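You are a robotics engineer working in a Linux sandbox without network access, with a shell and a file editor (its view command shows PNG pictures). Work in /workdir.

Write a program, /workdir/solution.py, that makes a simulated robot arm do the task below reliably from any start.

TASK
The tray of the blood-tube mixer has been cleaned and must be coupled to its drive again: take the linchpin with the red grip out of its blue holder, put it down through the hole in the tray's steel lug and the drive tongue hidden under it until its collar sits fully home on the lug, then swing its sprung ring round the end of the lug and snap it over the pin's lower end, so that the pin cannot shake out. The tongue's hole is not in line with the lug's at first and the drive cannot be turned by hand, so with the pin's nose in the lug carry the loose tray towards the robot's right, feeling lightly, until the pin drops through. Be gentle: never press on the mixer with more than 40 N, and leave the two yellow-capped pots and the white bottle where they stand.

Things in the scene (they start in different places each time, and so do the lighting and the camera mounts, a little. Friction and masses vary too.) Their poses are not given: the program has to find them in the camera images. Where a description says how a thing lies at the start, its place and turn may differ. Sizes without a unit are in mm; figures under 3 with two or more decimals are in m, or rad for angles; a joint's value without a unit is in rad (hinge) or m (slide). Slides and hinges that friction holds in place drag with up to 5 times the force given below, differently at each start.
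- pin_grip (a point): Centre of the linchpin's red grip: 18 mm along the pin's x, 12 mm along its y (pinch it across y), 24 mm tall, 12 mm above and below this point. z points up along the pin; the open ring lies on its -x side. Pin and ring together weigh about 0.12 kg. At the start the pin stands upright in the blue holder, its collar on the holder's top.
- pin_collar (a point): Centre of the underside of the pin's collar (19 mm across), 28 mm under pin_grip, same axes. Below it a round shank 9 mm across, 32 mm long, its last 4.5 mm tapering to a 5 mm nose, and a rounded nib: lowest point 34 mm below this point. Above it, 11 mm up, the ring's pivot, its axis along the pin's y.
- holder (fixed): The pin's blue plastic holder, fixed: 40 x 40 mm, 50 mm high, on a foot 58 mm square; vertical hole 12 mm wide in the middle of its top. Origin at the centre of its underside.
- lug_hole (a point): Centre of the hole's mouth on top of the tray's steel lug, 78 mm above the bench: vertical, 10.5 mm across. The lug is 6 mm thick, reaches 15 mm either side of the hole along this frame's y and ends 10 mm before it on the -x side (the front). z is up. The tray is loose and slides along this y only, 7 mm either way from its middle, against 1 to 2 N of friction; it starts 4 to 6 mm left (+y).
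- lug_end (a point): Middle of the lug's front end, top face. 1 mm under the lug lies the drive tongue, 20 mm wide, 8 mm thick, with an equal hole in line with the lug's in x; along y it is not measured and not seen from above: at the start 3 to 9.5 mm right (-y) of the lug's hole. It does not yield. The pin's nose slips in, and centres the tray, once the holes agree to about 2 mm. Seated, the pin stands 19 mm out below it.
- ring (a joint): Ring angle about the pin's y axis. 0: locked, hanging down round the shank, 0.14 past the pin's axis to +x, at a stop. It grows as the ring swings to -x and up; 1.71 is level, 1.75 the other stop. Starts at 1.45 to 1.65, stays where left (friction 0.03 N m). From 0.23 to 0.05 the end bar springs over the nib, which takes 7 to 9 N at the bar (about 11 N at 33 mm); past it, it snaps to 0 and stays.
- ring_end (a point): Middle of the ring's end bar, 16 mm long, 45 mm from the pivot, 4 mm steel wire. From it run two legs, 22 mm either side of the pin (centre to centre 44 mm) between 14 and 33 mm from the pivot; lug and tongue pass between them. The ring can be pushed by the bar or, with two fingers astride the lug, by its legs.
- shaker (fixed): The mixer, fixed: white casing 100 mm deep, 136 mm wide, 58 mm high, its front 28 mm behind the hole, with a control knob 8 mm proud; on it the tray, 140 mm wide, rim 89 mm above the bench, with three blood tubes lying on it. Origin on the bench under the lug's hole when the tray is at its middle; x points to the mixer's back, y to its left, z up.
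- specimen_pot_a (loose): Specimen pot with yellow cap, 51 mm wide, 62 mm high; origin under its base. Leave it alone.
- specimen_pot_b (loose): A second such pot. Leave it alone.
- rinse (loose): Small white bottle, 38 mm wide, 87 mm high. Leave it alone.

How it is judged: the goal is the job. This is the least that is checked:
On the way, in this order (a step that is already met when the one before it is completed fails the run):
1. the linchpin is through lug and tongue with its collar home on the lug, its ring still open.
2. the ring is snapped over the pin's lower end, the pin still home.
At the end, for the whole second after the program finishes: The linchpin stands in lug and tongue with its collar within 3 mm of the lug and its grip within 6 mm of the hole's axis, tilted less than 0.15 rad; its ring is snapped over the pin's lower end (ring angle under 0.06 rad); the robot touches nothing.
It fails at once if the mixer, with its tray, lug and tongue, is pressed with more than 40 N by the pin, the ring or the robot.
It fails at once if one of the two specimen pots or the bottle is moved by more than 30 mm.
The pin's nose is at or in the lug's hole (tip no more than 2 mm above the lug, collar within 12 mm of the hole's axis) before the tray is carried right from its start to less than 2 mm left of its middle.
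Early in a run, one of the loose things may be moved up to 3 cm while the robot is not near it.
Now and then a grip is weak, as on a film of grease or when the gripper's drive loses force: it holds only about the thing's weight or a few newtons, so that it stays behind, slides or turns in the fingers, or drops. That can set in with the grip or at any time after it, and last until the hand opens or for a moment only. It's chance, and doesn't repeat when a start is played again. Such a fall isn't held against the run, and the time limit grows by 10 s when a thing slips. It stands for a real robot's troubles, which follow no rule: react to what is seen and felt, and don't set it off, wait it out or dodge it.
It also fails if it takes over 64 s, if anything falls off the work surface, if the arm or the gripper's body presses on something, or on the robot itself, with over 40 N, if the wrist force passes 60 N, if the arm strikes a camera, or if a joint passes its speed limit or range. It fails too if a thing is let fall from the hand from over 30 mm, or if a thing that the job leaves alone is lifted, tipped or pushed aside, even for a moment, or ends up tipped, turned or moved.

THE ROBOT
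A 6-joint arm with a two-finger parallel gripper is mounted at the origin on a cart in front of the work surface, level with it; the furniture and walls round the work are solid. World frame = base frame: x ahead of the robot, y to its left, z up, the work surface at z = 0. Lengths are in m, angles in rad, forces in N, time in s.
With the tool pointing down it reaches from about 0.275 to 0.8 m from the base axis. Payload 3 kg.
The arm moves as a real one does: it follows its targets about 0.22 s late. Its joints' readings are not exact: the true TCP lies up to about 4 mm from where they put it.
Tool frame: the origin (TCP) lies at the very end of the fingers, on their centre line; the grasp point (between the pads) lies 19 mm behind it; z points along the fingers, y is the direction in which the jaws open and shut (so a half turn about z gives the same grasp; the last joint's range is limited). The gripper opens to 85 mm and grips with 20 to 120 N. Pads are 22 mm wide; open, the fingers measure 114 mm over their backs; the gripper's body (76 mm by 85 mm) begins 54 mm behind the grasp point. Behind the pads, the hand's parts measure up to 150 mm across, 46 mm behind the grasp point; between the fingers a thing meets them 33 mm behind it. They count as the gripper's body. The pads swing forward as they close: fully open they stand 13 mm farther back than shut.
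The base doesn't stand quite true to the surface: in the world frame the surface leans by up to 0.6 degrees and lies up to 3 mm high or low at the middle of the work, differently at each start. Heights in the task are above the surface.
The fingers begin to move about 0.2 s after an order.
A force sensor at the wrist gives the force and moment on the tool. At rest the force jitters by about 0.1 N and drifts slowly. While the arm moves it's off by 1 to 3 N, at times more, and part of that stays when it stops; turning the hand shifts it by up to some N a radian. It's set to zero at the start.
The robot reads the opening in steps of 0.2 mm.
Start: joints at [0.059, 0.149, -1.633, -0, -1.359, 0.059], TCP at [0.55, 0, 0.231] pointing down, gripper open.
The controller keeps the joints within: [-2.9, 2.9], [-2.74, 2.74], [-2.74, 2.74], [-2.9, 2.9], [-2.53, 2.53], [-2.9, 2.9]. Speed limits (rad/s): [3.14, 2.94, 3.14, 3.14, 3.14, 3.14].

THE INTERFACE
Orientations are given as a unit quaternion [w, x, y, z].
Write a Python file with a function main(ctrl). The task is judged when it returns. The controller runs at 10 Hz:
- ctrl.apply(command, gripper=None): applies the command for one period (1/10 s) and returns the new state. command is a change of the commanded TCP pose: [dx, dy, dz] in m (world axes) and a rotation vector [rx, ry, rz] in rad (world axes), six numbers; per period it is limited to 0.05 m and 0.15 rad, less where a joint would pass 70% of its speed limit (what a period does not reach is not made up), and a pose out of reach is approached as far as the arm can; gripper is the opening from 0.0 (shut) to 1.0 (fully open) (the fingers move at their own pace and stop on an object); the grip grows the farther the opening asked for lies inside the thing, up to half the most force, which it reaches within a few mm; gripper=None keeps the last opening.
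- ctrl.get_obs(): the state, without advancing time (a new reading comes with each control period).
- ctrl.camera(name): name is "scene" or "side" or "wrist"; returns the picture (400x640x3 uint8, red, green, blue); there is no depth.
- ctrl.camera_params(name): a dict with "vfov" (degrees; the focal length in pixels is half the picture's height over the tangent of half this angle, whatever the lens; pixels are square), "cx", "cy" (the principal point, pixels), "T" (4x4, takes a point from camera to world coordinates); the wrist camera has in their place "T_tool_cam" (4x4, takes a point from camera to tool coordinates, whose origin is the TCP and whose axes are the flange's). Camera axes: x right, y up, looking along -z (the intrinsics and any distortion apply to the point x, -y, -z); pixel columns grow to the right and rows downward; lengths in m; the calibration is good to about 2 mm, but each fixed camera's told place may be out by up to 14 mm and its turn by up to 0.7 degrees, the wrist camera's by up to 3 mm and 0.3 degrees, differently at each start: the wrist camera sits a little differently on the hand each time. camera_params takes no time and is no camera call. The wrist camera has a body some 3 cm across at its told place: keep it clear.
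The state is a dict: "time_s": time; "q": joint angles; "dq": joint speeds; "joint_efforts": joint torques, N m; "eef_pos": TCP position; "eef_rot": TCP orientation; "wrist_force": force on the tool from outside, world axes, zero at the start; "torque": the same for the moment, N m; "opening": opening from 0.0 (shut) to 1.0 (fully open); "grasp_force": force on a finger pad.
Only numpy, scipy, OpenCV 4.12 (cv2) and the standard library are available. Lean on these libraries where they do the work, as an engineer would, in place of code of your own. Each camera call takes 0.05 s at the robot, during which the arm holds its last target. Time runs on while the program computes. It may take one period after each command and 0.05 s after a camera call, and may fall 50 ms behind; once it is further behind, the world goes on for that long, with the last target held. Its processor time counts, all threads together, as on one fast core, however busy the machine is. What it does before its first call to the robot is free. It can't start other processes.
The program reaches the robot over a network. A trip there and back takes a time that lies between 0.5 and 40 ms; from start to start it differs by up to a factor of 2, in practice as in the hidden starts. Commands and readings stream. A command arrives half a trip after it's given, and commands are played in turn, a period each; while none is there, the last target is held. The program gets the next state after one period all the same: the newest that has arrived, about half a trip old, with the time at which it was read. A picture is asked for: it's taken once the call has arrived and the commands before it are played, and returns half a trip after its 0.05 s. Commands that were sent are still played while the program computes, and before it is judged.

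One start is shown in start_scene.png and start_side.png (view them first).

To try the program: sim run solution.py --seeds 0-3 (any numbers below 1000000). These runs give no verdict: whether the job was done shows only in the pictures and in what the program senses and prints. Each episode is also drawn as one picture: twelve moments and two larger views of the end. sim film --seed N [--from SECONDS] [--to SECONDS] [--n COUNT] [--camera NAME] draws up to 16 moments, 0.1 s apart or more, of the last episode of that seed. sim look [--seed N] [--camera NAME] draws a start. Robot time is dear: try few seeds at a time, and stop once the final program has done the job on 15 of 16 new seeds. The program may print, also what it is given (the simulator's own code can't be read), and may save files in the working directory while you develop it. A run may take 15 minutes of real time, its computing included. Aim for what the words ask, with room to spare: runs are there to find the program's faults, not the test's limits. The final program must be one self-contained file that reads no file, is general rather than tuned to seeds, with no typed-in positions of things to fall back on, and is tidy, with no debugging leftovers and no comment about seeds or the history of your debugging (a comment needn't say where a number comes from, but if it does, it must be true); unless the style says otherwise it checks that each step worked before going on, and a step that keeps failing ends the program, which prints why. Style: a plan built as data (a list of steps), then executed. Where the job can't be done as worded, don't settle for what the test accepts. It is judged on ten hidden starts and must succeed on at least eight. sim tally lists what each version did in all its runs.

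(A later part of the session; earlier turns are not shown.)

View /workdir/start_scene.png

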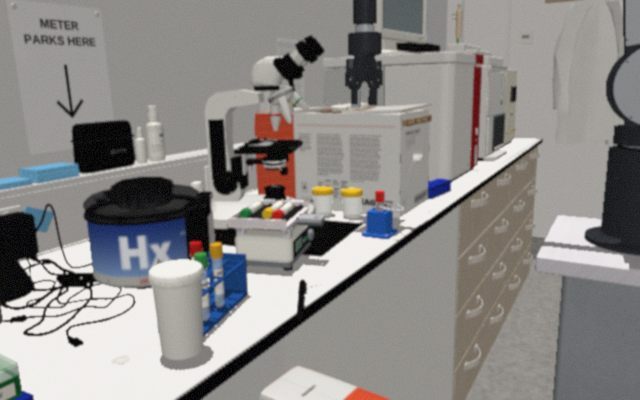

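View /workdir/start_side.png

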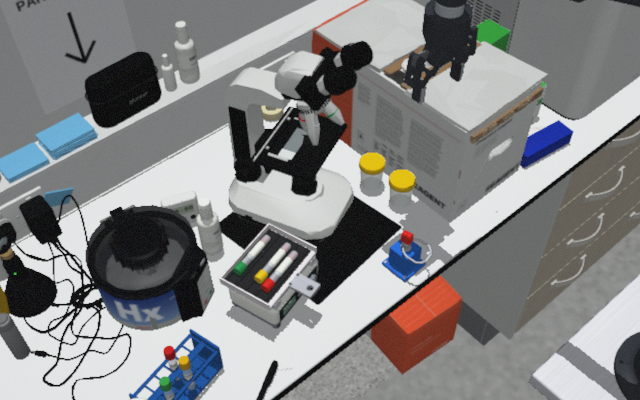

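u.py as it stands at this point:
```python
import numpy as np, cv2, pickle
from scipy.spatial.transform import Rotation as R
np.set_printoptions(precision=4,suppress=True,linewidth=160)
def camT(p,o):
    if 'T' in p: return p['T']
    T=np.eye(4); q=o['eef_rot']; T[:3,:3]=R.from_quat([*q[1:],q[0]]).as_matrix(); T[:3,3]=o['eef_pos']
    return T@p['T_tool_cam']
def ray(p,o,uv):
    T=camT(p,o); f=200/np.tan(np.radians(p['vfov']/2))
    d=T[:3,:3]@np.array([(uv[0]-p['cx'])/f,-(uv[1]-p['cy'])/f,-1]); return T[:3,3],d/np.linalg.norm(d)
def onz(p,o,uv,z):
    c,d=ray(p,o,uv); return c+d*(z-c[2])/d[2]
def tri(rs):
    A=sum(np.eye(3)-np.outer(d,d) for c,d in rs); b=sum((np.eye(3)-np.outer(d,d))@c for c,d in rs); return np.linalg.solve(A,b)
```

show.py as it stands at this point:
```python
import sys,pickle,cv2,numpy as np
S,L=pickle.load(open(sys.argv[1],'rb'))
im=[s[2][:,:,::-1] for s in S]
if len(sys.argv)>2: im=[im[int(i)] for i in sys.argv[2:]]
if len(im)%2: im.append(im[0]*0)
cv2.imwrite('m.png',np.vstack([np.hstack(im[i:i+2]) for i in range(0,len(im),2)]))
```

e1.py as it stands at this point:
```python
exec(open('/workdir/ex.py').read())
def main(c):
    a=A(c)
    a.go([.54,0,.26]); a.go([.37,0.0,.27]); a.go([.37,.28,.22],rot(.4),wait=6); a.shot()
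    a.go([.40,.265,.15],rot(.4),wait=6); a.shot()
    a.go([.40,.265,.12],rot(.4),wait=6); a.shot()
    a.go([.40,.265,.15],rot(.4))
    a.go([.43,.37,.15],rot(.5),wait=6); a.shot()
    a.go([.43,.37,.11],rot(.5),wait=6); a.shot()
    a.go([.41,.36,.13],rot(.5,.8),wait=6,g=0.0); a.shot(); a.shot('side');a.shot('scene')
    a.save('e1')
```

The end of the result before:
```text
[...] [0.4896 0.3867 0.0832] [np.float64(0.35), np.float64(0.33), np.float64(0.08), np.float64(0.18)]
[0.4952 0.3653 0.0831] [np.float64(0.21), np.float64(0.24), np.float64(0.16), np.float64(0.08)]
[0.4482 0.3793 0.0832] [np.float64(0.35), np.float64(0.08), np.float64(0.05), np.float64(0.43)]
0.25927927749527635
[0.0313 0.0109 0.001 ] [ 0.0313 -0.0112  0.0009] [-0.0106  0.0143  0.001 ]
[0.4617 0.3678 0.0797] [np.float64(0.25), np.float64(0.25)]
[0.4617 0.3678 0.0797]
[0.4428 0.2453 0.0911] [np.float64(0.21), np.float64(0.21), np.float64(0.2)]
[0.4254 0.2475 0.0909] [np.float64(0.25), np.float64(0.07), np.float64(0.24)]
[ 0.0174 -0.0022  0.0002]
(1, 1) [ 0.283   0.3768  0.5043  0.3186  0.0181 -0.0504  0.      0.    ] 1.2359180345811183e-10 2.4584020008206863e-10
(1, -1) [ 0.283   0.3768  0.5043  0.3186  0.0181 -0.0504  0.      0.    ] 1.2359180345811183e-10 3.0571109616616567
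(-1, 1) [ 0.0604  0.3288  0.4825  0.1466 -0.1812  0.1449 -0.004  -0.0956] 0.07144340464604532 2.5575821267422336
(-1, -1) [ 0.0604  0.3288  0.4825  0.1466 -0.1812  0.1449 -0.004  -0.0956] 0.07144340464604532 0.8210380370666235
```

```bash
cd /workdir; cat > k2.py <<'E'
from u import *
from scipy.optimize import least_squares
x=[0.283,0.3768,0.5043,0.3186,0.0181,-0.0504]
def fk(q):
    Rm=R.from_euler('z',q[0]); p=np.array([0,0,x[0]])+Rm.apply([0,x[4],0])
    Rm=Rm*R.from_euler('y',q[1]); p=p+Rm.apply([0,0,x[1]])
    Rm=Rm*R.from_euler('y',-q[2]); p=p+Rm.apply([0,0,x[2]])
    Rm=Rm*R.from_euler('z',q[3])*R.from_euler('y',-q[4]); p=p+Rm.apply([0,x[5],x[3]])
    return p,Rm*R.from_euler('z',q[5]+np.pi)
def rot(yaw,tilt=0): return R.from_euler('z',yaw)*R.from_euler('y',-tilt)*R.from_euler('x',np.pi)
for P in [(.42,.34,.055),(.46,.37,.055),(.45,.45,.055),(.42,.34,.11)]:
  for yaw in (0,.3,.7):
    q=np.array([.7,.3,-1.7,0,-1.1,.3])
    for t in (0,.2,.4,.5,.6):
        q=least_squares(lambda q:np.r_[fk(q)[0]-P,(fk(q)[1]*rot(yaw,t).inv()).as_rotvec()],q).x
        if t>=.5: print(P,yaw,t,q)
E
python3 k2.py
cat > e2.py <<'E'
exec(open('/workdir/ex.py').read())
def main(c):
    a=A(c)
    G=np.array([.4333,.2404,.091]); H=np.array([.4621,.3681,.0825]); yp=-.13; ym=.26
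    a.go([.54,0,.26]); a.go([.37,0.0,.27],v=.3); a.go([.36,.26,.15],rot(yp),v=.3,g=.45,wait=4); a.shot()
    a.go(G+[0,0,.03],wait=4); a.shot()
    a.go(G+[0,0,-.020],v=.08,wait=4); a.shot()
    a.step(g=0)
    for i in range(10): a.step(); print(a.o['opening']*85,a.o['grasp_force'],a.o['wrist_force'])
    a.shot()
    a.go(G+[0,0,.022],v=.06,wait=4); a.shot()
    a.go(G+[.012,0,.022],v=.06,wait=4); a.shot()
    a.go(G+[0,0,.06])
    d=R.from_euler('z',ym).apply
    a.go(H+d([-.02,0,.065]),rot(ym),wait=4); a.shot()
    a.go(H+d([0,0,.060]),rot(ym),wait=4); a.shot()
    a.go(H+d([0.012,0,.060]),rot(ym),wait=4); a.shot();a.shot('side')
    f0=a.o['wrist_force']
    for i in range(40):
        a.step(a.p-[0,0,.0005]); f=a.o['wrist_force']-f0; print(1e3*(a.p-H),1e3*(a.o['eef_pos']-H),f)
        if f[2]>8: break
    for i in range(6):
        a.step(); f=a.o['wrist_force']-f0; print(1e3*(a.p-H),1e3*(a.o['eef_pos']-H),f)
    a.shot()
    a.save('e2')
E
sim run e2.py --seeds 0; python3 show.py d/e2.pkl
```

View /workdir/m.png

```text
(0.42, 0.34, 0.055) 0 0.5 [ 0.9505  0.1146 -2.2146 -0.7193 -0.6336  1.5022]
(0.42, 0.34, 0.055) 0 0.6 [ 0.983   0.1091 -2.2786 -0.9491 -0.6163  1.7418]
(0.42, 0.34, 0.055) 0.3 0.5 [ 0.8784  0.0401 -2.2878 -0.6265 -0.4634  1.0949]
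(0.42, 0.34, 0.055) 0.3 0.6 [ 0.8854  0.016  -2.3785 -0.9662 -0.389   1.43  ]
(0.42, 0.34, 0.055) 0.7 0.5 [ 0.7559  0.0023 -2.2768 -0.0753 -0.3641  0.1194]
(0.42, 0.34, 0.055) 0.7 0.6 [ 0.7588 -0.0315 -2.3622 -0.1566 -0.2143  0.2017]
(0.46, 0.37, 0.055) 0 0.5 [ 0.9204  0.2293 -2.0796 -0.6991 -0.6347  1.4516]
(0.46, 0.37, 0.055) 0 0.6 [ 0.9486  0.2214 -2.147  -0.9318 -0.6085  1.6902]
(0.46, 0.37, 0.055) 0.3 0.5 [ 0.8544  0.1617 -2.1521 -0.598  -0.4649  1.0447]
(0.46, 0.37, 0.055) 0.3 0.6 [ 0.8602  0.1381 -2.2454 -0.9379 -0.3812  1.3796]
(0.46, 0.37, 0.055) 0.7 0.5 [ 0.7432  0.1288 -2.1404 -0.0568 -0.3733  0.0908]
(0.46, 0.37, 0.055) 0.7 0.6 [ 0.7454  0.0978 -2.2246 -0.1171 -0.2211  0.1518]
(0.45, 0.45, 0.055) 0 0.5 [ 1.0264  0.3608 -1.9105 -0.6764 -0.7143  1.512 ]
(0.45, 0.45, 0.055) 0 0.6 [ 1.0572  0.3564 -1.9714 -0.8765 -0.6944  1.7166]
(0.45, 0.45, 0.055) 0.3 0.5 [ 0.9716  0.2873 -2.002  -0.6249 -0.5351  1.1644]
(0.45, 0.45, 0.055) 0.3 0.6 [ 0.9854  0.2677 -2.0888 -0.9163 -0.4674  1.4545]
(0.45, 0.45, 0.055) 0.7 0.5 [ 0.8765  0.2386 -2.0276 -0.2228 -0.3907  0.3617]
(0.45, 0.45, 0.055) 0.7 0.6 [ 0.8788  0.2082 -2.128  -0.4457 -0.2351  0.5831]
(0.42, 0.34, 0.11) 0 0.5 [ 0.9578  0.0133 -2.1795 -0.6173 -0.7443  1.3763]
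(0.42, 0.34, 0.11) 0 0.6 [ 0.996  -0.0013 -2.2475 -0.8088 -0.7142  1.5752]
(0.42, 0.34, 0.11) 0.3 0.5 [ 0.8871 -0.0672 -2.2483 -0.4963 -0.5916  0.9509]
(0.42, 0.34, 0.11) 0.3 0.6 [ 0.9093 -0.1029 -2.3388 -0.7264 -0.5081  1.1826]
(0.42, 0.34, 0.11) 0.7 0.5 [ 0.7561 -0.1087 -2.2453 -0.0554 -0.5064  0.0977]
(0.42, 0.34, 0.11) 0.7 0.6 [ 0.7599 -0.1569 -2.3309 -0.0936 -0.3699  0.1368]
seed 0: ran (17.4 s)
  peaks (forces smoothed over 0.04 s; joint_speed as a share of its limit): {'wrist_N': 56.35, 'joint_speed': 0.26}
  printed:
    shot 3.0833 [-0.0005 -0.0012  0.0009] [ 0.4664  0.3394 -0.1028]
    shot 4.2667 [-0.0005  0.0001  0.0009] [ 0.2772 -0.2394  0.0212]
    shot 5.7417 [ 0.0004 -0.0001  0.0009] [ 0.1993 -0.0716  0.113 ]
    38.33161592505854 0.018858278053812683 [0.109  0.1382 0.0607]
    30.018735362997656 2.805811725431795 [-0.3843  3.5818  5.6945]
    15.471194379391102 26.868424541316926 [-8.6638 49.8725 38.5433]
    12.238407494145198 59.94120944291353 [-7.2684 44.9686 31.5434]
    12.238407494145198 59.976000152528286 [-7.3112 45.1818 31.6629]
    12.238407494145198 59.97706099413335 [-7.3166 45.2261 31.7136]
    12.238407494145198 59.977512834593654 [-7.3768 45.2138 31.825 ]
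    12.238407494145198 59.97725859750062 [-7.1562 45.1607 31.8682]
    12.238407494145198 59.977526566945016 [-7.1877 45.2553 31.846 ]
    12.238407494145198 59.9771944899112 [-7.2797 45.3207 31.7141]
    shot 6.925 [0.0032 0.0053 0.0017] [-7.2797 45.3207 31.7141]
    shot 8.5083 [-0.0016 -0.0007 -0.0034] [-0.0459  0.8831 -1.1378]
    shot 9.3833 [ 0.     -0.      0.0008] [ 0.1215  0.1685 -0.9964]
    shot 11.1667 [ 0.0001 -0.0009  0.0006] [-0.7735  0.0925 -1.3318]
    shot 11.95 [-0.0011  0.0005  0.0003] [ 0.3919 -0.1139 -1.3619]
    shot 12.7333 [-0.0001 -0.0003  0.0003] [-0.4193  0.0731 -1.084 ]
    shot 12.7333 [-0.0001 -0.0003  0.0003] [-0.4193  0.0731 -1.084 ]
    [11.5967  3.085  59.5   ] [11.8057  3.0193 60.5847] [ 0.2595 -0.0368 -0.0358]
    [11.5967  3.085  59.    ] [11.8138  3.0193 60.5122] [ 0.2917  0.1526 -0.1195]
    [11.5967  3.085  58.5   ] [11.7685  2.9744 60.2879] [0.2044 0.0694 0.1828]
    [11.5967  3.085  58.    ] [11.729   2.9499 60.0149] [ 0.2489 -0.2033 -0.2652]
    [11.5967  3.085  57.5   ] [11.6827  2.8885 59.7312] [ 0.008  -0.0442  0.0215]
    [11.5967  3.085  57.    ] [11.629   2.8223 59.4288] [-0.1422  0.0987 -0.0373]
    [11.5967  3.085  56.5   ] [11.5951  2.784  59.1471] [-0.0866  0.0158 -0.0772]
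    [11.5967  3.085  56.    ] [12.193   3.3131 58.8809] [ 0.1396 -0.0588 -0.0671]
    [11.5967  3.085  55.5   ] [12.6317  3.6782 58.6171] [ 0.0185 -0.2504  0.1796]
    [11.5967  3.085  55.    ] [12.8916  3.9267 58.3144] [-0.1025 -0.0075  0.2031]
    [11.5967  3.085  54.5   ] [13.1698  4.151  58.0214] [-0.0347  0.2668  0.3086]
    [11.5967  3.085  54.    ] [12.7774  3.8466 56.9956] [-0.1489  0.2826  0.5507]
    [11.5967  3.085  53.5   ] [12.2749  3.3591 55.8168] [0.1116 0.0856 0.0246]
    [11.5967  3.085  53.    ] [12.0856  3.2241 55.0398] [0.1145 0.1858 0.1041]
    [11.5967  3.085  52.5   ] [12.0103  3.1536 54.4333] [ 0.2858 -0.2905 -0.029 ]
    [11.5967  3.085  52.    ] [11.9731  3.1222 53.8769] [0.2101 0.1425 0.217 ]
    [11.5967  3.085  51.5   ] [11.9108  3.095  53.2914] [0.1161 0.0777 0.0759]
    [11.5967  3.085  51.    ] [11.9042  3.0592 52.7764] [ 0.2089 -0.0401 -0.1043]
    [11.5967  3.085  50.5   ] [11.8966  3.0508 52.2483] [ 0.1254 -0.0596  0.0627]
    [11.5967  3.085  50.    ] [11.8769  3.0564 51.7528] [ 0.0159 -0.1962 -0.0692]
    [11.5967  3.085  49.5   ] [11.8719  3.0306 51.2284] [ 0.0304 -0.0994 -0.1061]
    [11.5967  3.085  49.    ] [11.8596  3.055  50.7277] [0.1187 0.2334 0.2847]
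    [11.5967  3.085  48.5   ] [11.9049  3.0586 50.2892] [-0.1153 -0.3228  2.6557]
    [11.5967  3.085  48.    ] [11.9918  3.1132 50.1878] [-0.4415 -0.987   5.4593]
    [11.5967  3.085  47.5   ] [12.1191  3.21   50.1179] [-1.058  -1.6826  9.3981]
    [11.5967  3.085  47.5   ] [12.2107  3.2969 50.0514] [-1.6317 -2.002  12.2016]
    [11.5967  3.085  47.5   ] [12.2915  3.3733 50.0182] [-2.1408 -2.2799 13.9833]
    [11.5967  3.085  47.5   ] [12.3205  3.369  49.9794] [-2.3652 -2.0867 14.5585]
    [11.5967  3.085  47.5   ] [12.3436  3.4249 49.9897] [-2.4347 -2.0688 14.7156]
    [11.5967  3.085  47.5   ] [12.3445  3.4188 49.9889] [-2.4108 -2.1244 14.8368]
    [11.5967  3.085  47.5   ] [12.3356  3.426  49.9685] [-2.4068 -2.0915 14.9642]
    shot 16.0 [0.0007 0.0003 0.0025] [-2.8261 -2.0184 13.8802]
seed 0 drawn, picture: /workdir/pics/film_3_0.png
1 run
```

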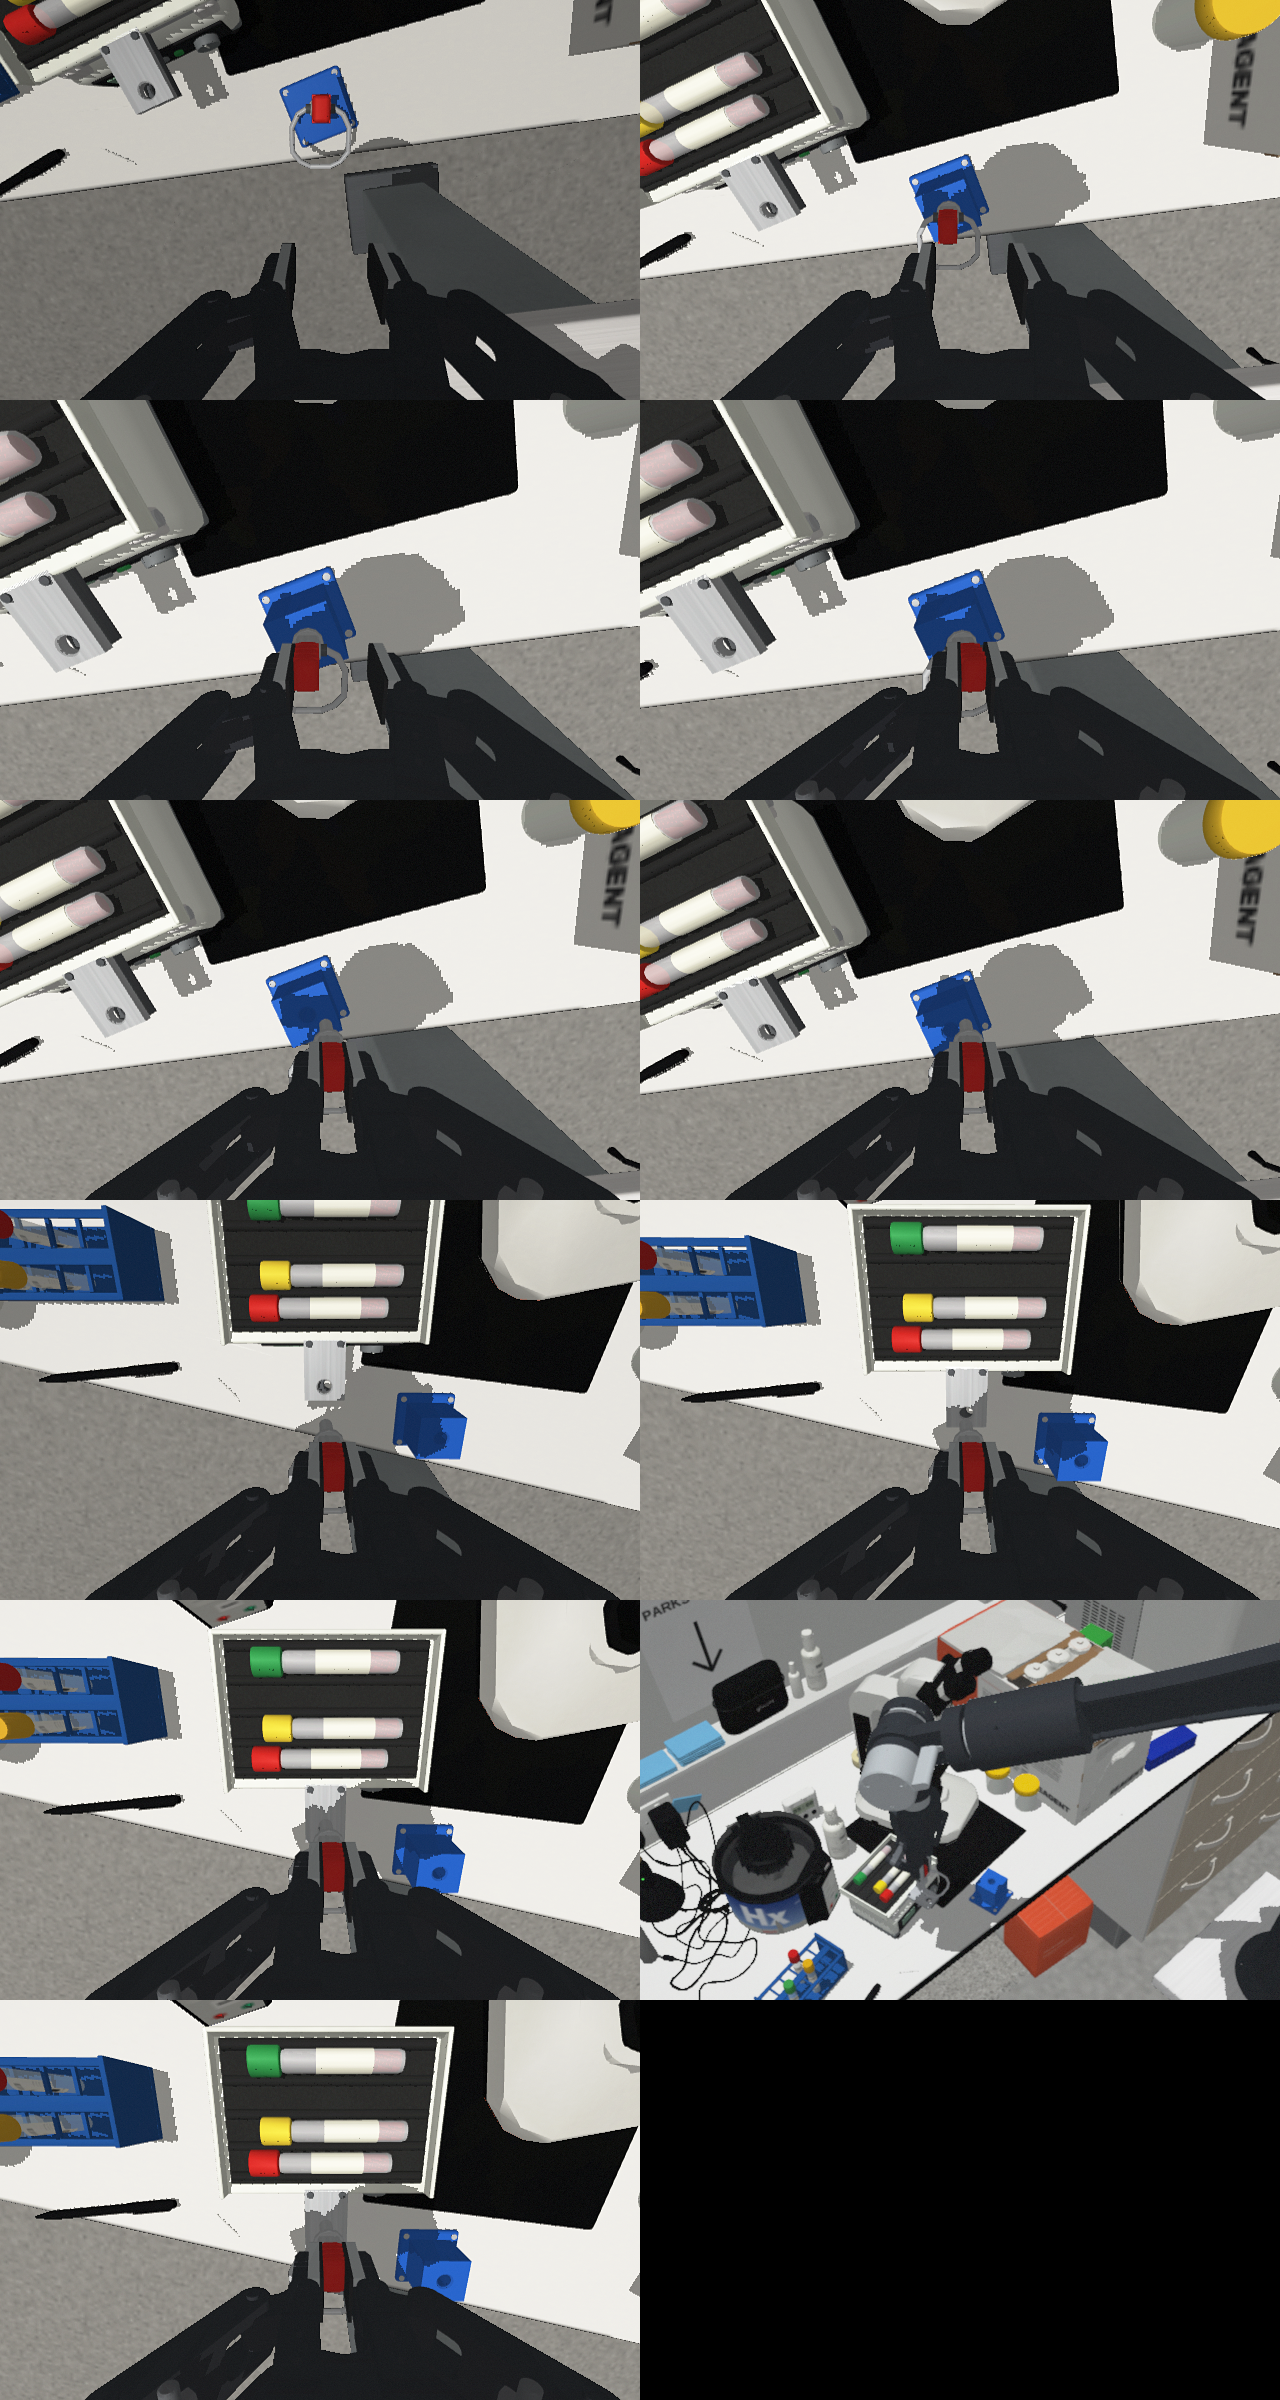

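```bash
cd /workdir; python3 -c "
from u import *
S,L=pickle.load(open('d/e2.pkl','rb'))
cr=[(0,320,120),(1,308,225),(2,315,255),(4,330,250),(5,330,250),(6,330,210),(7,330,230),(8,330,230),(10,330,230)]
im=[cv2.resize(S[i][2][y-50:y+50,x-50:x+50,::-1],None,fx=5,fy=5,interpolation=cv2.INTER_NEAREST) for i,x,y in cr]
cv2.imwrite('m.png',(255*(np.vstack([np.hstack(im[i:i+3]) for i in (0,3,6)])/255)**.7).astype('u1'))
for l in L[::1]: print(round(l[2]['time_s'],1),(l[0]*1e3).round(1),((l[2]['eef_pos']-l[0])*1e3).round(1),l[2]['wrist_force'].round(1))
" | sed -n 20,125p
```

View /workdir/m.png

```text
2.0 [364.5 143.6 203.7] [  3.3 -63.5  33.7] [-0.1 -0.7  0.3]
2.1 [363.5 170.2 191.5] [  3.7 -65.   34.5] [-0.3 -0.2 -0.1]
2.2 [362.5 195.  180. ] [  4.  -63.7  34. ] [-1.   0.3 -0.3]
2.3 [361.7 217.  169.9] [  2.6 -60.2  30.7] [1.2 1.5 0.7]
2.4 [361.  235.2 161.5] [ -0.  -54.9  24.9] [-0.9 -0.8 -1.3]
2.5 [360.4 248.8 155.2] [ -0.9 -46.3  20.4] [-0.6 -0.  -0.5]
2.6 [360.1 257.2 151.3] [ -1.5 -35.4  15.5] [-0.4  0.3  0.1]
2.7 [360. 260. 150.] [ -2.3 -23.1   9.8] [-0.2  0.5 -1. ]
2.8 [360. 260. 150.] [ -2.4 -12.3   4.9] [ 0.9  0.5 -1.4]
2.9 [360. 260. 150.] [-1.6 -5.5  2.4] [ 0.2 -0.3 -0.1]
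3.0 [360. 260. 150.] [-1.  -2.5  1.3] [ 0.1 -0.1  0. ]
3.1 [360. 260. 150.] [-0.5 -1.2  0.9] [ 0.5  0.3 -0.1]
3.3 [363.6 259.  148.6] [-3.7  0.6  2.1] [ 0.2 -0.1  0. ]
3.4 [373.8 256.3 144.5] [-13.3   3.9   5.8] [-0.2 -0.6  0. ]
3.5 [388.5 252.4 138.7] [-25.5   8.9  10.4] [-0.9  0.5  0.2]
3.6 [404.8 248.  132.3] [-33.7  11.8  13.9] [-0.5 -0.8  0. ]
3.7 [419.5 244.1 126.5] [-35.6  12.   14.8] [-0.7 -0.  -0.2]
3.8 [429.7 241.4 122.4] [-31.2  10.4  12.9] [ 0.2 -0.5  0.4]
3.9 [433.3 240.4 121. ] [-21.2   7.4   8.6] [ 0.9  0.3 -0.5]
4.0 [433.3 240.4 121. ] [-10.7   3.9   4.1] [ 0.1 -0.1 -0.6]
4.1 [433.3 240.4 121. ] [-4.7  1.7  1.6] [ 0.3 -0.2  0.5]
4.2 [433.3 240.4 121. ] [-2.   0.7  0.8] [-0.  -0.4 -0.2]
4.3 [433.3 240.4 121. ] [-0.5  0.1  0.9] [ 0.3 -0.2  0. ]
4.4 [433.3 240.4 119.8] [0.1 0.  2. ] [ 0.   0.  -0.3]
4.5 [433.3 240.4 116.2] [ 0.3 -0.   5.3] [-0.   0.2 -0.2]
4.6 [433.3 240.4 110.7] [ 0.8  0.3 10. ] [ 0.1 -0.  -0. ]
4.7 [433.3 240.4 103.7] [ 2.   1.  15.1] [-0.  -0.4  0.3]
4.8 [433.3 240.4  96. ] [ 3.6  2.  19.6] [0.2 0.  0.4]
4.9 [433.3 240.4  88.3] [ 3.   1.6 20.4] [0.7 0.2 0.7]
5.0 [433.3 240.4  81.3] [ 1.7  0.7 19. ] [-0.1 -0.4 -0.4]
5.1 [433.3 240.4  75.8] [ 1.   0.3 16.5] [-1.3 -0.6 -1.6]
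5.2 [433.3 240.4  72.2] [ 0.8  0.1 13. ] [ 0.4 -0.4  0.3]
5.3 [433.3 240.4  71. ] [0.6 0.  8.4] [0.  0.4 0.2]
5.4 [433.3 240.4  71. ] [ 0.4 -0.1  4.3] [-0.1  0.2  0.4]
5.5 [433.3 240.4  71. ] [ 0.4 -0.1  2.1] [0.1 0.2 0.3]
5.6 [433.3 240.4  71. ] [ 0.4 -0.1  1.2] [-0.2  0.1 -0.1]
5.7 [433.3 240.4  71. ] [ 0.4 -0.1  0.9] [ 0.2 -0.1  0.1]
5.9 [433.3 240.4  71. ] [ 0.4 -0.1  0.7] [0.2 0.1 0.1]
6.0 [433.3 240.4  71. ] [ 0.4 -0.1  0.7] [0.1 0.1 0.1]
6.1 [433.3 240.4  71. ] [0.5 0.  0.7] [-0.4  3.6  5.7]
6.2 [433.3 240.4  71. ] [2.8 4.  1.4] [-8.7 49.9 38.5]
6.3 [433.3 240.4  71. ] [3.2 5.3 1.7] [-7.3 45.  31.5]
6.4 [433.3 240.4  71. ] [3.2 5.3 1.7] [-7.3 45.2 31.7]
6.5 [433.3 240.4  71. ] [3.2 5.3 1.6] [-7.3 45.2 31.7]
6.6 [433.3 240.4  71. ] [3.2 5.3 1.7] [-7.4 45.2 31.8]
6.7 [433.3 240.4  71. ] [3.2 5.3 1.7] [-7.2 45.2 31.9]
6.8 [433.3 240.4  71. ] [3.2 5.3 1.6] [-7.2 45.3 31.8]
6.9 [433.3 240.4  71. ] [3.2 5.3 1.7] [-7.3 45.3 31.7]
7.1 [433.3 240.4  71.9] [3.2 5.3 0.8] [-7.3 45.3 31.8]
7.2 [433.3 240.4  74.3] [ 3.2  5.3 -1.7] [-7.4 45.2 31.8]
7.3 [433.3 240.4  78.2] [ 3.2  5.3 -5.6] [-7.2 45.2 31.8]
7.4 [433.3 240.4  83.3] [  3.3   5.3 -10.5] [-8.1 43.5 23.3]
7.5 [433.3 240.4  89. ] [  2.6   4.9 -15.6] [-2.3 45.5 -4. ]
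7.6 [433.3 240.4  95. ] [  1.9   4.3 -19. ] [ 2.3 38.7 -2.7]
7.7 [433.3 240.4 100.7] [  1.3   3.8 -19.7] [ 4.  31.2 -2.3]
7.8 [433.3 240.4 105.8] [  0.8   3.3 -19.5] [ 5.8 25.  -2.6]
7.9 [433.3 240.4 109.7] [  0.3   2.9 -18.1] [ 5.9 21.1 -1.7]
8.0 [433.3 240.4 112.1] [ -0.1   2.6 -15.8] [ 5.9 16.7 -2.4]
8.1 [433.3 240.4 113. ] [ -0.4   2.3 -12.6] [ 5.6 12.5  5.2]
8.2 [433.3 240.4 113. ] [-1.1  1.4 -9.5] [2.5 8.  5.5]
8.3 [433.3 240.4 113. ] [-3.3 -1.2 -8.4] [-0.2 -0.3 -1. ]
8.4 [433.3 240.4 113. ] [-3.1 -1.4 -6.5] [-0.2 -0.2 -1.2]
8.5 [433.3 240.4 113. ] [-1.6 -0.7 -3.4] [-0.   0.9 -1.1]
8.7 [435.1 240.4 113. ] [-2.  -0.1 -0.7] [-0.1 -0.2 -1.4]
8.8 [439.3 240.4 113. ] [-5.8  0.1  0. ] [ 0.4  0.2 -1.4]
8.9 [443.5 240.4 113. ] [-7.8  0.4  1.9] [-0.4  0.1 -1.7]
9.0 [445.3 240.4 113. ] [-5.5  0.8  4.4] [-0.3 -0.3 -0.2]
9.1 [445.3 240.4 113. ] [-2.3  0.7  3.7] [-0.6 -0.4 -0.7]
9.2 [445.3 240.4 113. ] [-0.8  0.2  2. ] [ 0.1 -0.1 -1. ]
9.3 [445.3 240.4 113. ] [-0.2 -0.1  1. ] [ 0. -0. -1.]
9.4 [445.3 240.4 113. ] [ 0.  -0.   0.8] [ 0.1  0.2 -1. ]
9.6 [442.3 240.4 122.5] [ 3.2  0.  -8.8] [ 0.1  0.  -1.1]
9.7 [436.3 240.4 141.5] [  8.1  -0.6 -27.7] [ 0.3 -0.3 -0.8]
9.8 [433.3 240.4 151. ] [  8.1  -2.5 -32.3] [-0.2  0.5 -2.2]
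9.9 [433.5 243.4 150.9] [  5.6  -6.6 -18.7] [-0.5 -0.3 -1.3]
10.0 [434.2 252.1 150.7] [  3.3 -13.5  -6.4] [-1.4  0.2 -1.2]
10.1 [435.3 265.7 150.3] [  1.  -22.9  -0.8] [ 0.2  0.3 -2.3]
10.2 [436.6 282.7 149.8] [ -0.3 -31.9   3.8] [-0.7  0.6 -1.1]
10.3 [438.  301.7 149.3] [ -1.  -38.6   5.4] [-1.2 -0.7 -1.4]
10.4 [439.5 320.6 148.7] [ -1.8 -42.5   4.2] [ 0.2 -1.4 -2.1]
10.5 [440.8 337.7 148.2] [ -2.2 -42.3   2.9] [ 0.7  0.6 -1.4]
10.6 [441.9 351.3 147.8] [ -2.  -38.    2.4] [-0.1 -0.6 -0.9]
10.7 [442.5 360.  147.6] [ -1.5 -29.8   2.1] [ 0.8 -0.6  0.5]
10.8 [442.8 363.  147.5] [ -0.9 -18.7   1.5] [-1.1 -0.4 -0.5]
10.9 [442.8 363.  147.5] [-0.4 -9.   0.7] [-1.1 -0.3 -1.3]
11.0 [442.8 363.  147.5] [-0.2 -3.8  0.3] [ 0.1  0.5 -1.4]
11.1 [442.8 363.  147.5] [-0.1 -1.7  0.3] [-0.   0.1 -1.4]
11.2 [442.8 363.  147.5] [ 0.1 -0.9  0.6] [-0.8  0.1 -1.3]
11.3 [447.6 364.2 146.3] [-4.5 -1.7  1.9] [-0.7 -0.1 -1.3]
11.4 [457.3 366.8 143.8] [-13.4  -3.5   4.3] [-0.6 -0.5 -1.7]
11.6 [462.1 368.1 142.5] [-15.3  -2.    4.8] [-0.7 -0.2 -1.1]
11.7 [462.1 368.1 142.5] [-10.2   1.3   3.1] [-0.1  0.2 -0.3]
11.8 [462.1 368.1 142.5] [-5.2  1.9  1.1] [ 0.1 -0.6 -1.1]
11.8 [462.1 368.1 142.5] [-2.5  1.2  0.2] [-0.4 -0.3 -1. ]
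11.9 [462.1 368.1 142.5] [-1.1  0.5  0.3] [ 0.4 -0.1 -1.4]
12.1 [465.  368.9 142.5] [-2.9 -0.7  0.7] [-0.3  0.  -1.3]
12.2 [470.8 370.4 142.5] [-7.9 -2.2  0.8] [-0.5  0.2 -1.1]
12.3 [473.7 371.2 142.5] [-8.3 -2.2  0.9] [-0.4  0.4 -0.7]
12.4 [473.7 371.2 142.5] [-4.5 -1.2  0.8] [-0.5  0.4 -0.9]
12.5 [473.7 371.2 142.5] [-1.6 -0.5  0.4] [-0.1  0.9 -0.9]
12.6 [473.7 371.2 142.5] [-0.5 -0.4  0.2] [-0.4  0.3 -0.9]
12.7 [473.7 371.2 142.5] [-0.1 -0.3  0.3] [-0.4  0.1 -1.1]
13.0 [473.7 371.2 142. ] [ 0.2 -0.1  1.1] [-0.2  0.  -1.1]
13.1 [473.7 371.2 141.5] [ 0.2 -0.1  1.5] [-0.1  0.2 -1.2]
13.2 [473.7 371.2 141. ] [ 0.2 -0.1  1.8] [-0.2  0.1 -0.9]
13.3 [473.7 371.2 140.5] [ 0.1 -0.1  2. ] [-0.2 -0.1 -1.3]
```

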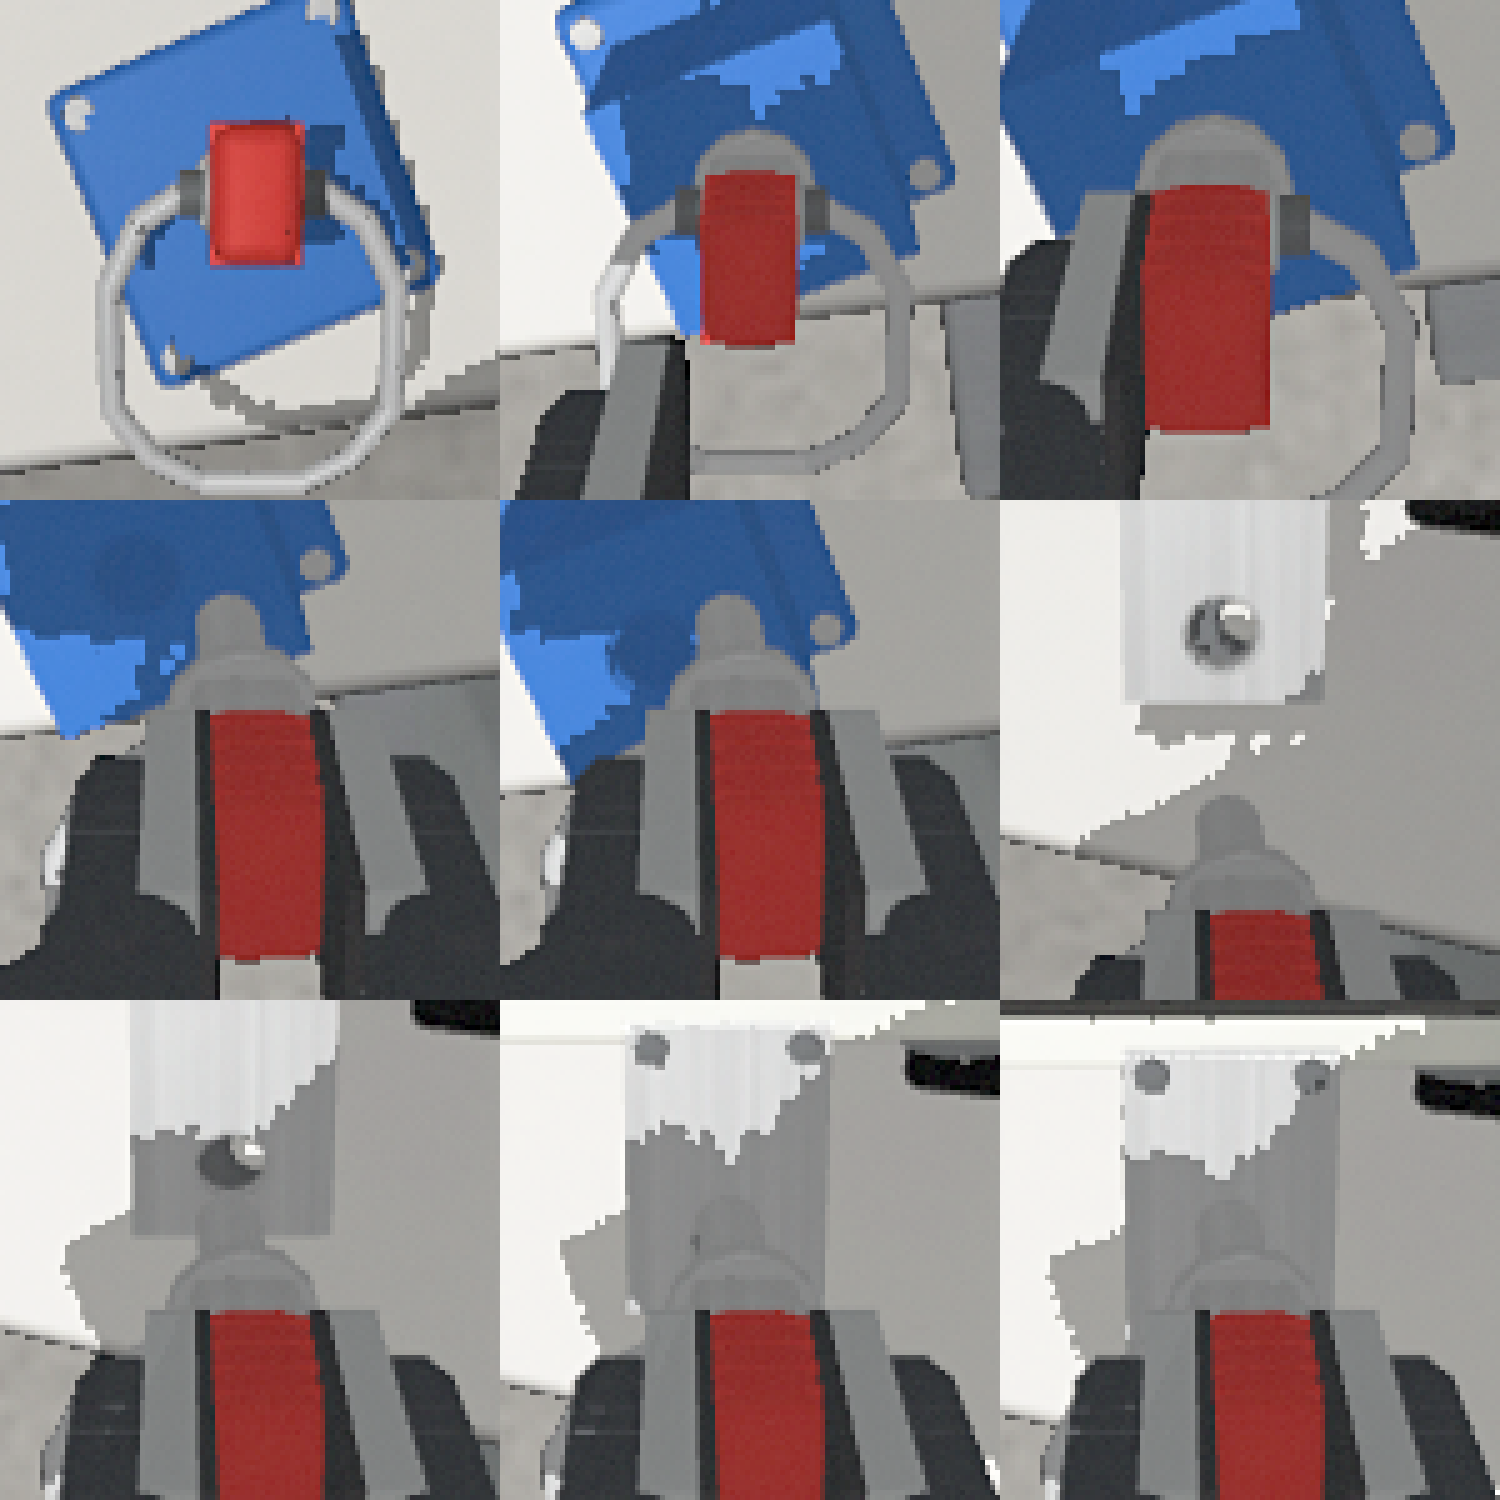

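```bash
cd /workdir; for s in $(seq 4 23); do sim look --seed $s --camera side >/dev/null; done; python3 -c "
import cv2,numpy as np
im=[cv2.resize(cv2.imread(f'pics/look_{i}.png')[150:380,170:490],None,fx=1.25,fy=1.25) for i in range(9,29)]
cv2.imwrite('m.png',np.vstack([np.hstack(im[i:i+4]) for i in range(0,20,4)]))"; ls pics | tr '\n' ' '
```

View /workdir/m.png

```text
film_2_0.png film_3_0.png look_1.png look_10.png look_11.png look_12.png look_13.png look_14.png look_15.png look_16.png look_17.png look_18.png look_19.png look_2.png look_20.png look_21.png look_22.png look_23.png look_24.png look_25.png look_26.png look_27.png look_28.png look_3.png look_4.png look_5.png look_6.png look_7.png look_8.png look_9.png
```

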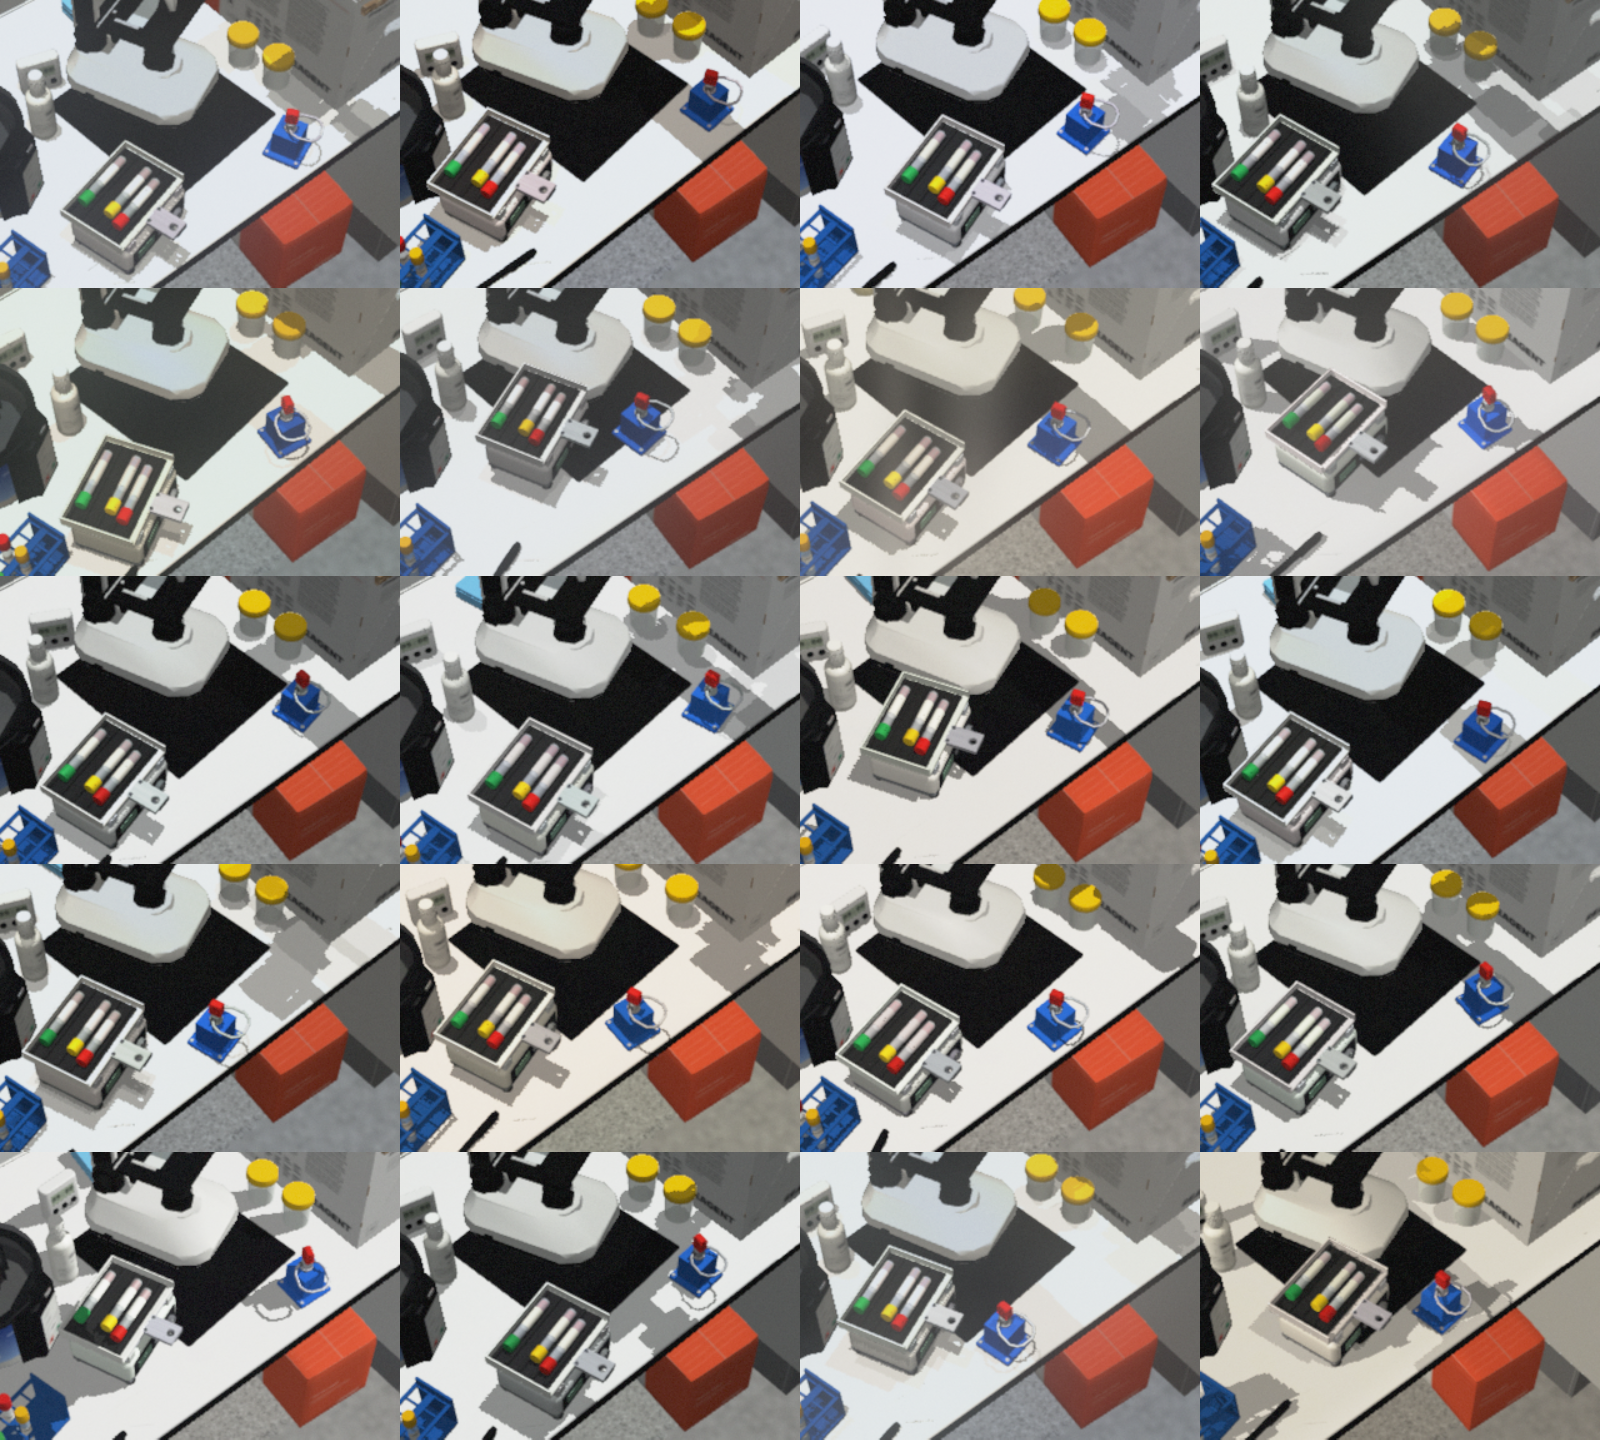

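```bash
cd /workdir; cat > f.py <<'E'
from u import *
from scipy.optimize import least_squares
import itertools
S=pickle.load(open('d/e1.pkl','rb'))[0][:6]+pickle.load(open('d/e2.pkl','rb'))[0][:2]
def proj(s,P):
    T=camT(s[0],s[1]); c=(P-T[:3,3])@T[:3,:3]; f=200/np.tan(np.radians(s[0]['vfov']/2))
    return np.stack([s[0]['cx']+f*c[...,0]/-c[...,2],s[0]['cy']-f*c[...,1]/-c[...,2]],-1)
def mask(im,h0,w):
    h=cv2.cvtColor(im,cv2.COLOR_RGB2HSV).astype(int); return ((abs((h[...,0]-h0+90)%180-90)<=w)&(h[...,1]>110)&(h[...,2]>30)).astype('u1')
a=np.arange(24)*np.pi/12; D=np.c_[np.cos(a),np.sin(a)]
G=np.array([.434,.252,.081]); V=[]
for i in (0,1,2,6,7):
    s=S[i]; n,l,st,c=cv2.connectedComponentsWithStats(mask(s[2],0,8)); k=np.argmin(np.linalg.norm(c-proj(s,G),axis=1)); pts=np.argwhere(l==k)[:,::-1]; V.append((s,(pts@D.T).max(0)+.3))
sg=np.array(list(itertools.product([-1,1],repeat=3)))
def res(x,two):
    P=sg*x[4:7]*1e-3
    if two: P=np.r_[P,sg*[x[7],x[8],12]*1e-3]
    P=R.from_euler('z',x[3]).apply(P)+x[:3]*1e-3
    return np.concatenate([(proj(s,P)@D.T).max(0)-h for s,h in V])
for two in (0,1):
    r=least_squares(res,np.r_[G*1e3,-.13,9,6,10,8,5],args=(two,)); print(r.x,r.fun.std())
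H=np.array([.4621,.3681,.0825]); M=R.from_euler('z',.26)
S2=S+pickle.load(open('d/e2.pkl','rb'))[0][6:9]
for nm,h0,w,g in [('red',0,8,(.056,.04,.005)),('yel',25,8,(.076,.033,.005)),('grn',68,18,(.117,.04,.005))]:
    rs=[]
    for s in S2:
        n,l,st,c=cv2.connectedComponentsWithStats(mask(s[2],h0,w)); d=np.linalg.norm(c-proj(s,H+M.apply(g)),axis=1); d[st[:,4]<100]=999;k=np.argmin(d)
        if d[k]<20 and st[k,1]>0 and st[k,0]>0: rs.append(ray(s[0],s[1],c[k])); print(st[k,4],np.median(cv2.cvtColor(s[2],cv2.COLOR_RGB2HSV)[l==k],0),end=';')
    print('\n',nm,len(rs),M.inv().apply(tri(rs)-H))
g=np.stack(np.meshgrid(np.arange(45,-20,-.2),np.arange(25,-25,-.2),indexing='ij'),-1); P=M.apply(np.c_[g.reshape(-1,2),np.zeros(g.size//2)]*1e-3)+H
ims=[]
for i in (0,1,2,3,4,5,6,7,8,9):
    s=S2[i]; uv=proj(s,P).reshape(*g.shape).astype('f4'); ims.append(cv2.remap(s[2],uv[...,0],uv[...,1],cv2.INTER_LINEAR)[...,::-1])
cv2.imwrite('m.png',np.vstack([np.hstack(ims[:5]),np.hstack(ims[5:])]))
E
python3 f.py
```

View /workdir/m.png

```text
[434.798  252.8567  84.7379  -0.1474   8.7177   5.8569   8.1909   8.       5.    ] 0.4177280141726633
[434.792  252.8649  84.698   -0.1462   8.7421   5.841    8.1322   5.8917   5.1584] 0.4161632531453279
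841 [  1. 211. 191.];1322 [  1. 211. 184.];467 [  1. 210. 182.];1278 [  1. 215. 150.];826 [  1. 210. 199.];796 [  1.  209.  211.5];754 [  1. 209. 213.];
 red 7 [0.0554 0.0396 0.0118]
918 [ 25. 194. 224.];1493 [ 25. 195. 218.];413 [ 25. 192. 220.];903 [ 25. 192. 230.];875 [ 26. 190. 238.];827 [ 26. 190. 239.];
 yel 6 [0.0755 0.0312 0.0102]
379 [ 67. 166. 129.];1040 [ 67. 167. 153.];973 [ 67. 166. 155.];
 grn 3 [0.115  0.0369 0.0082]
```

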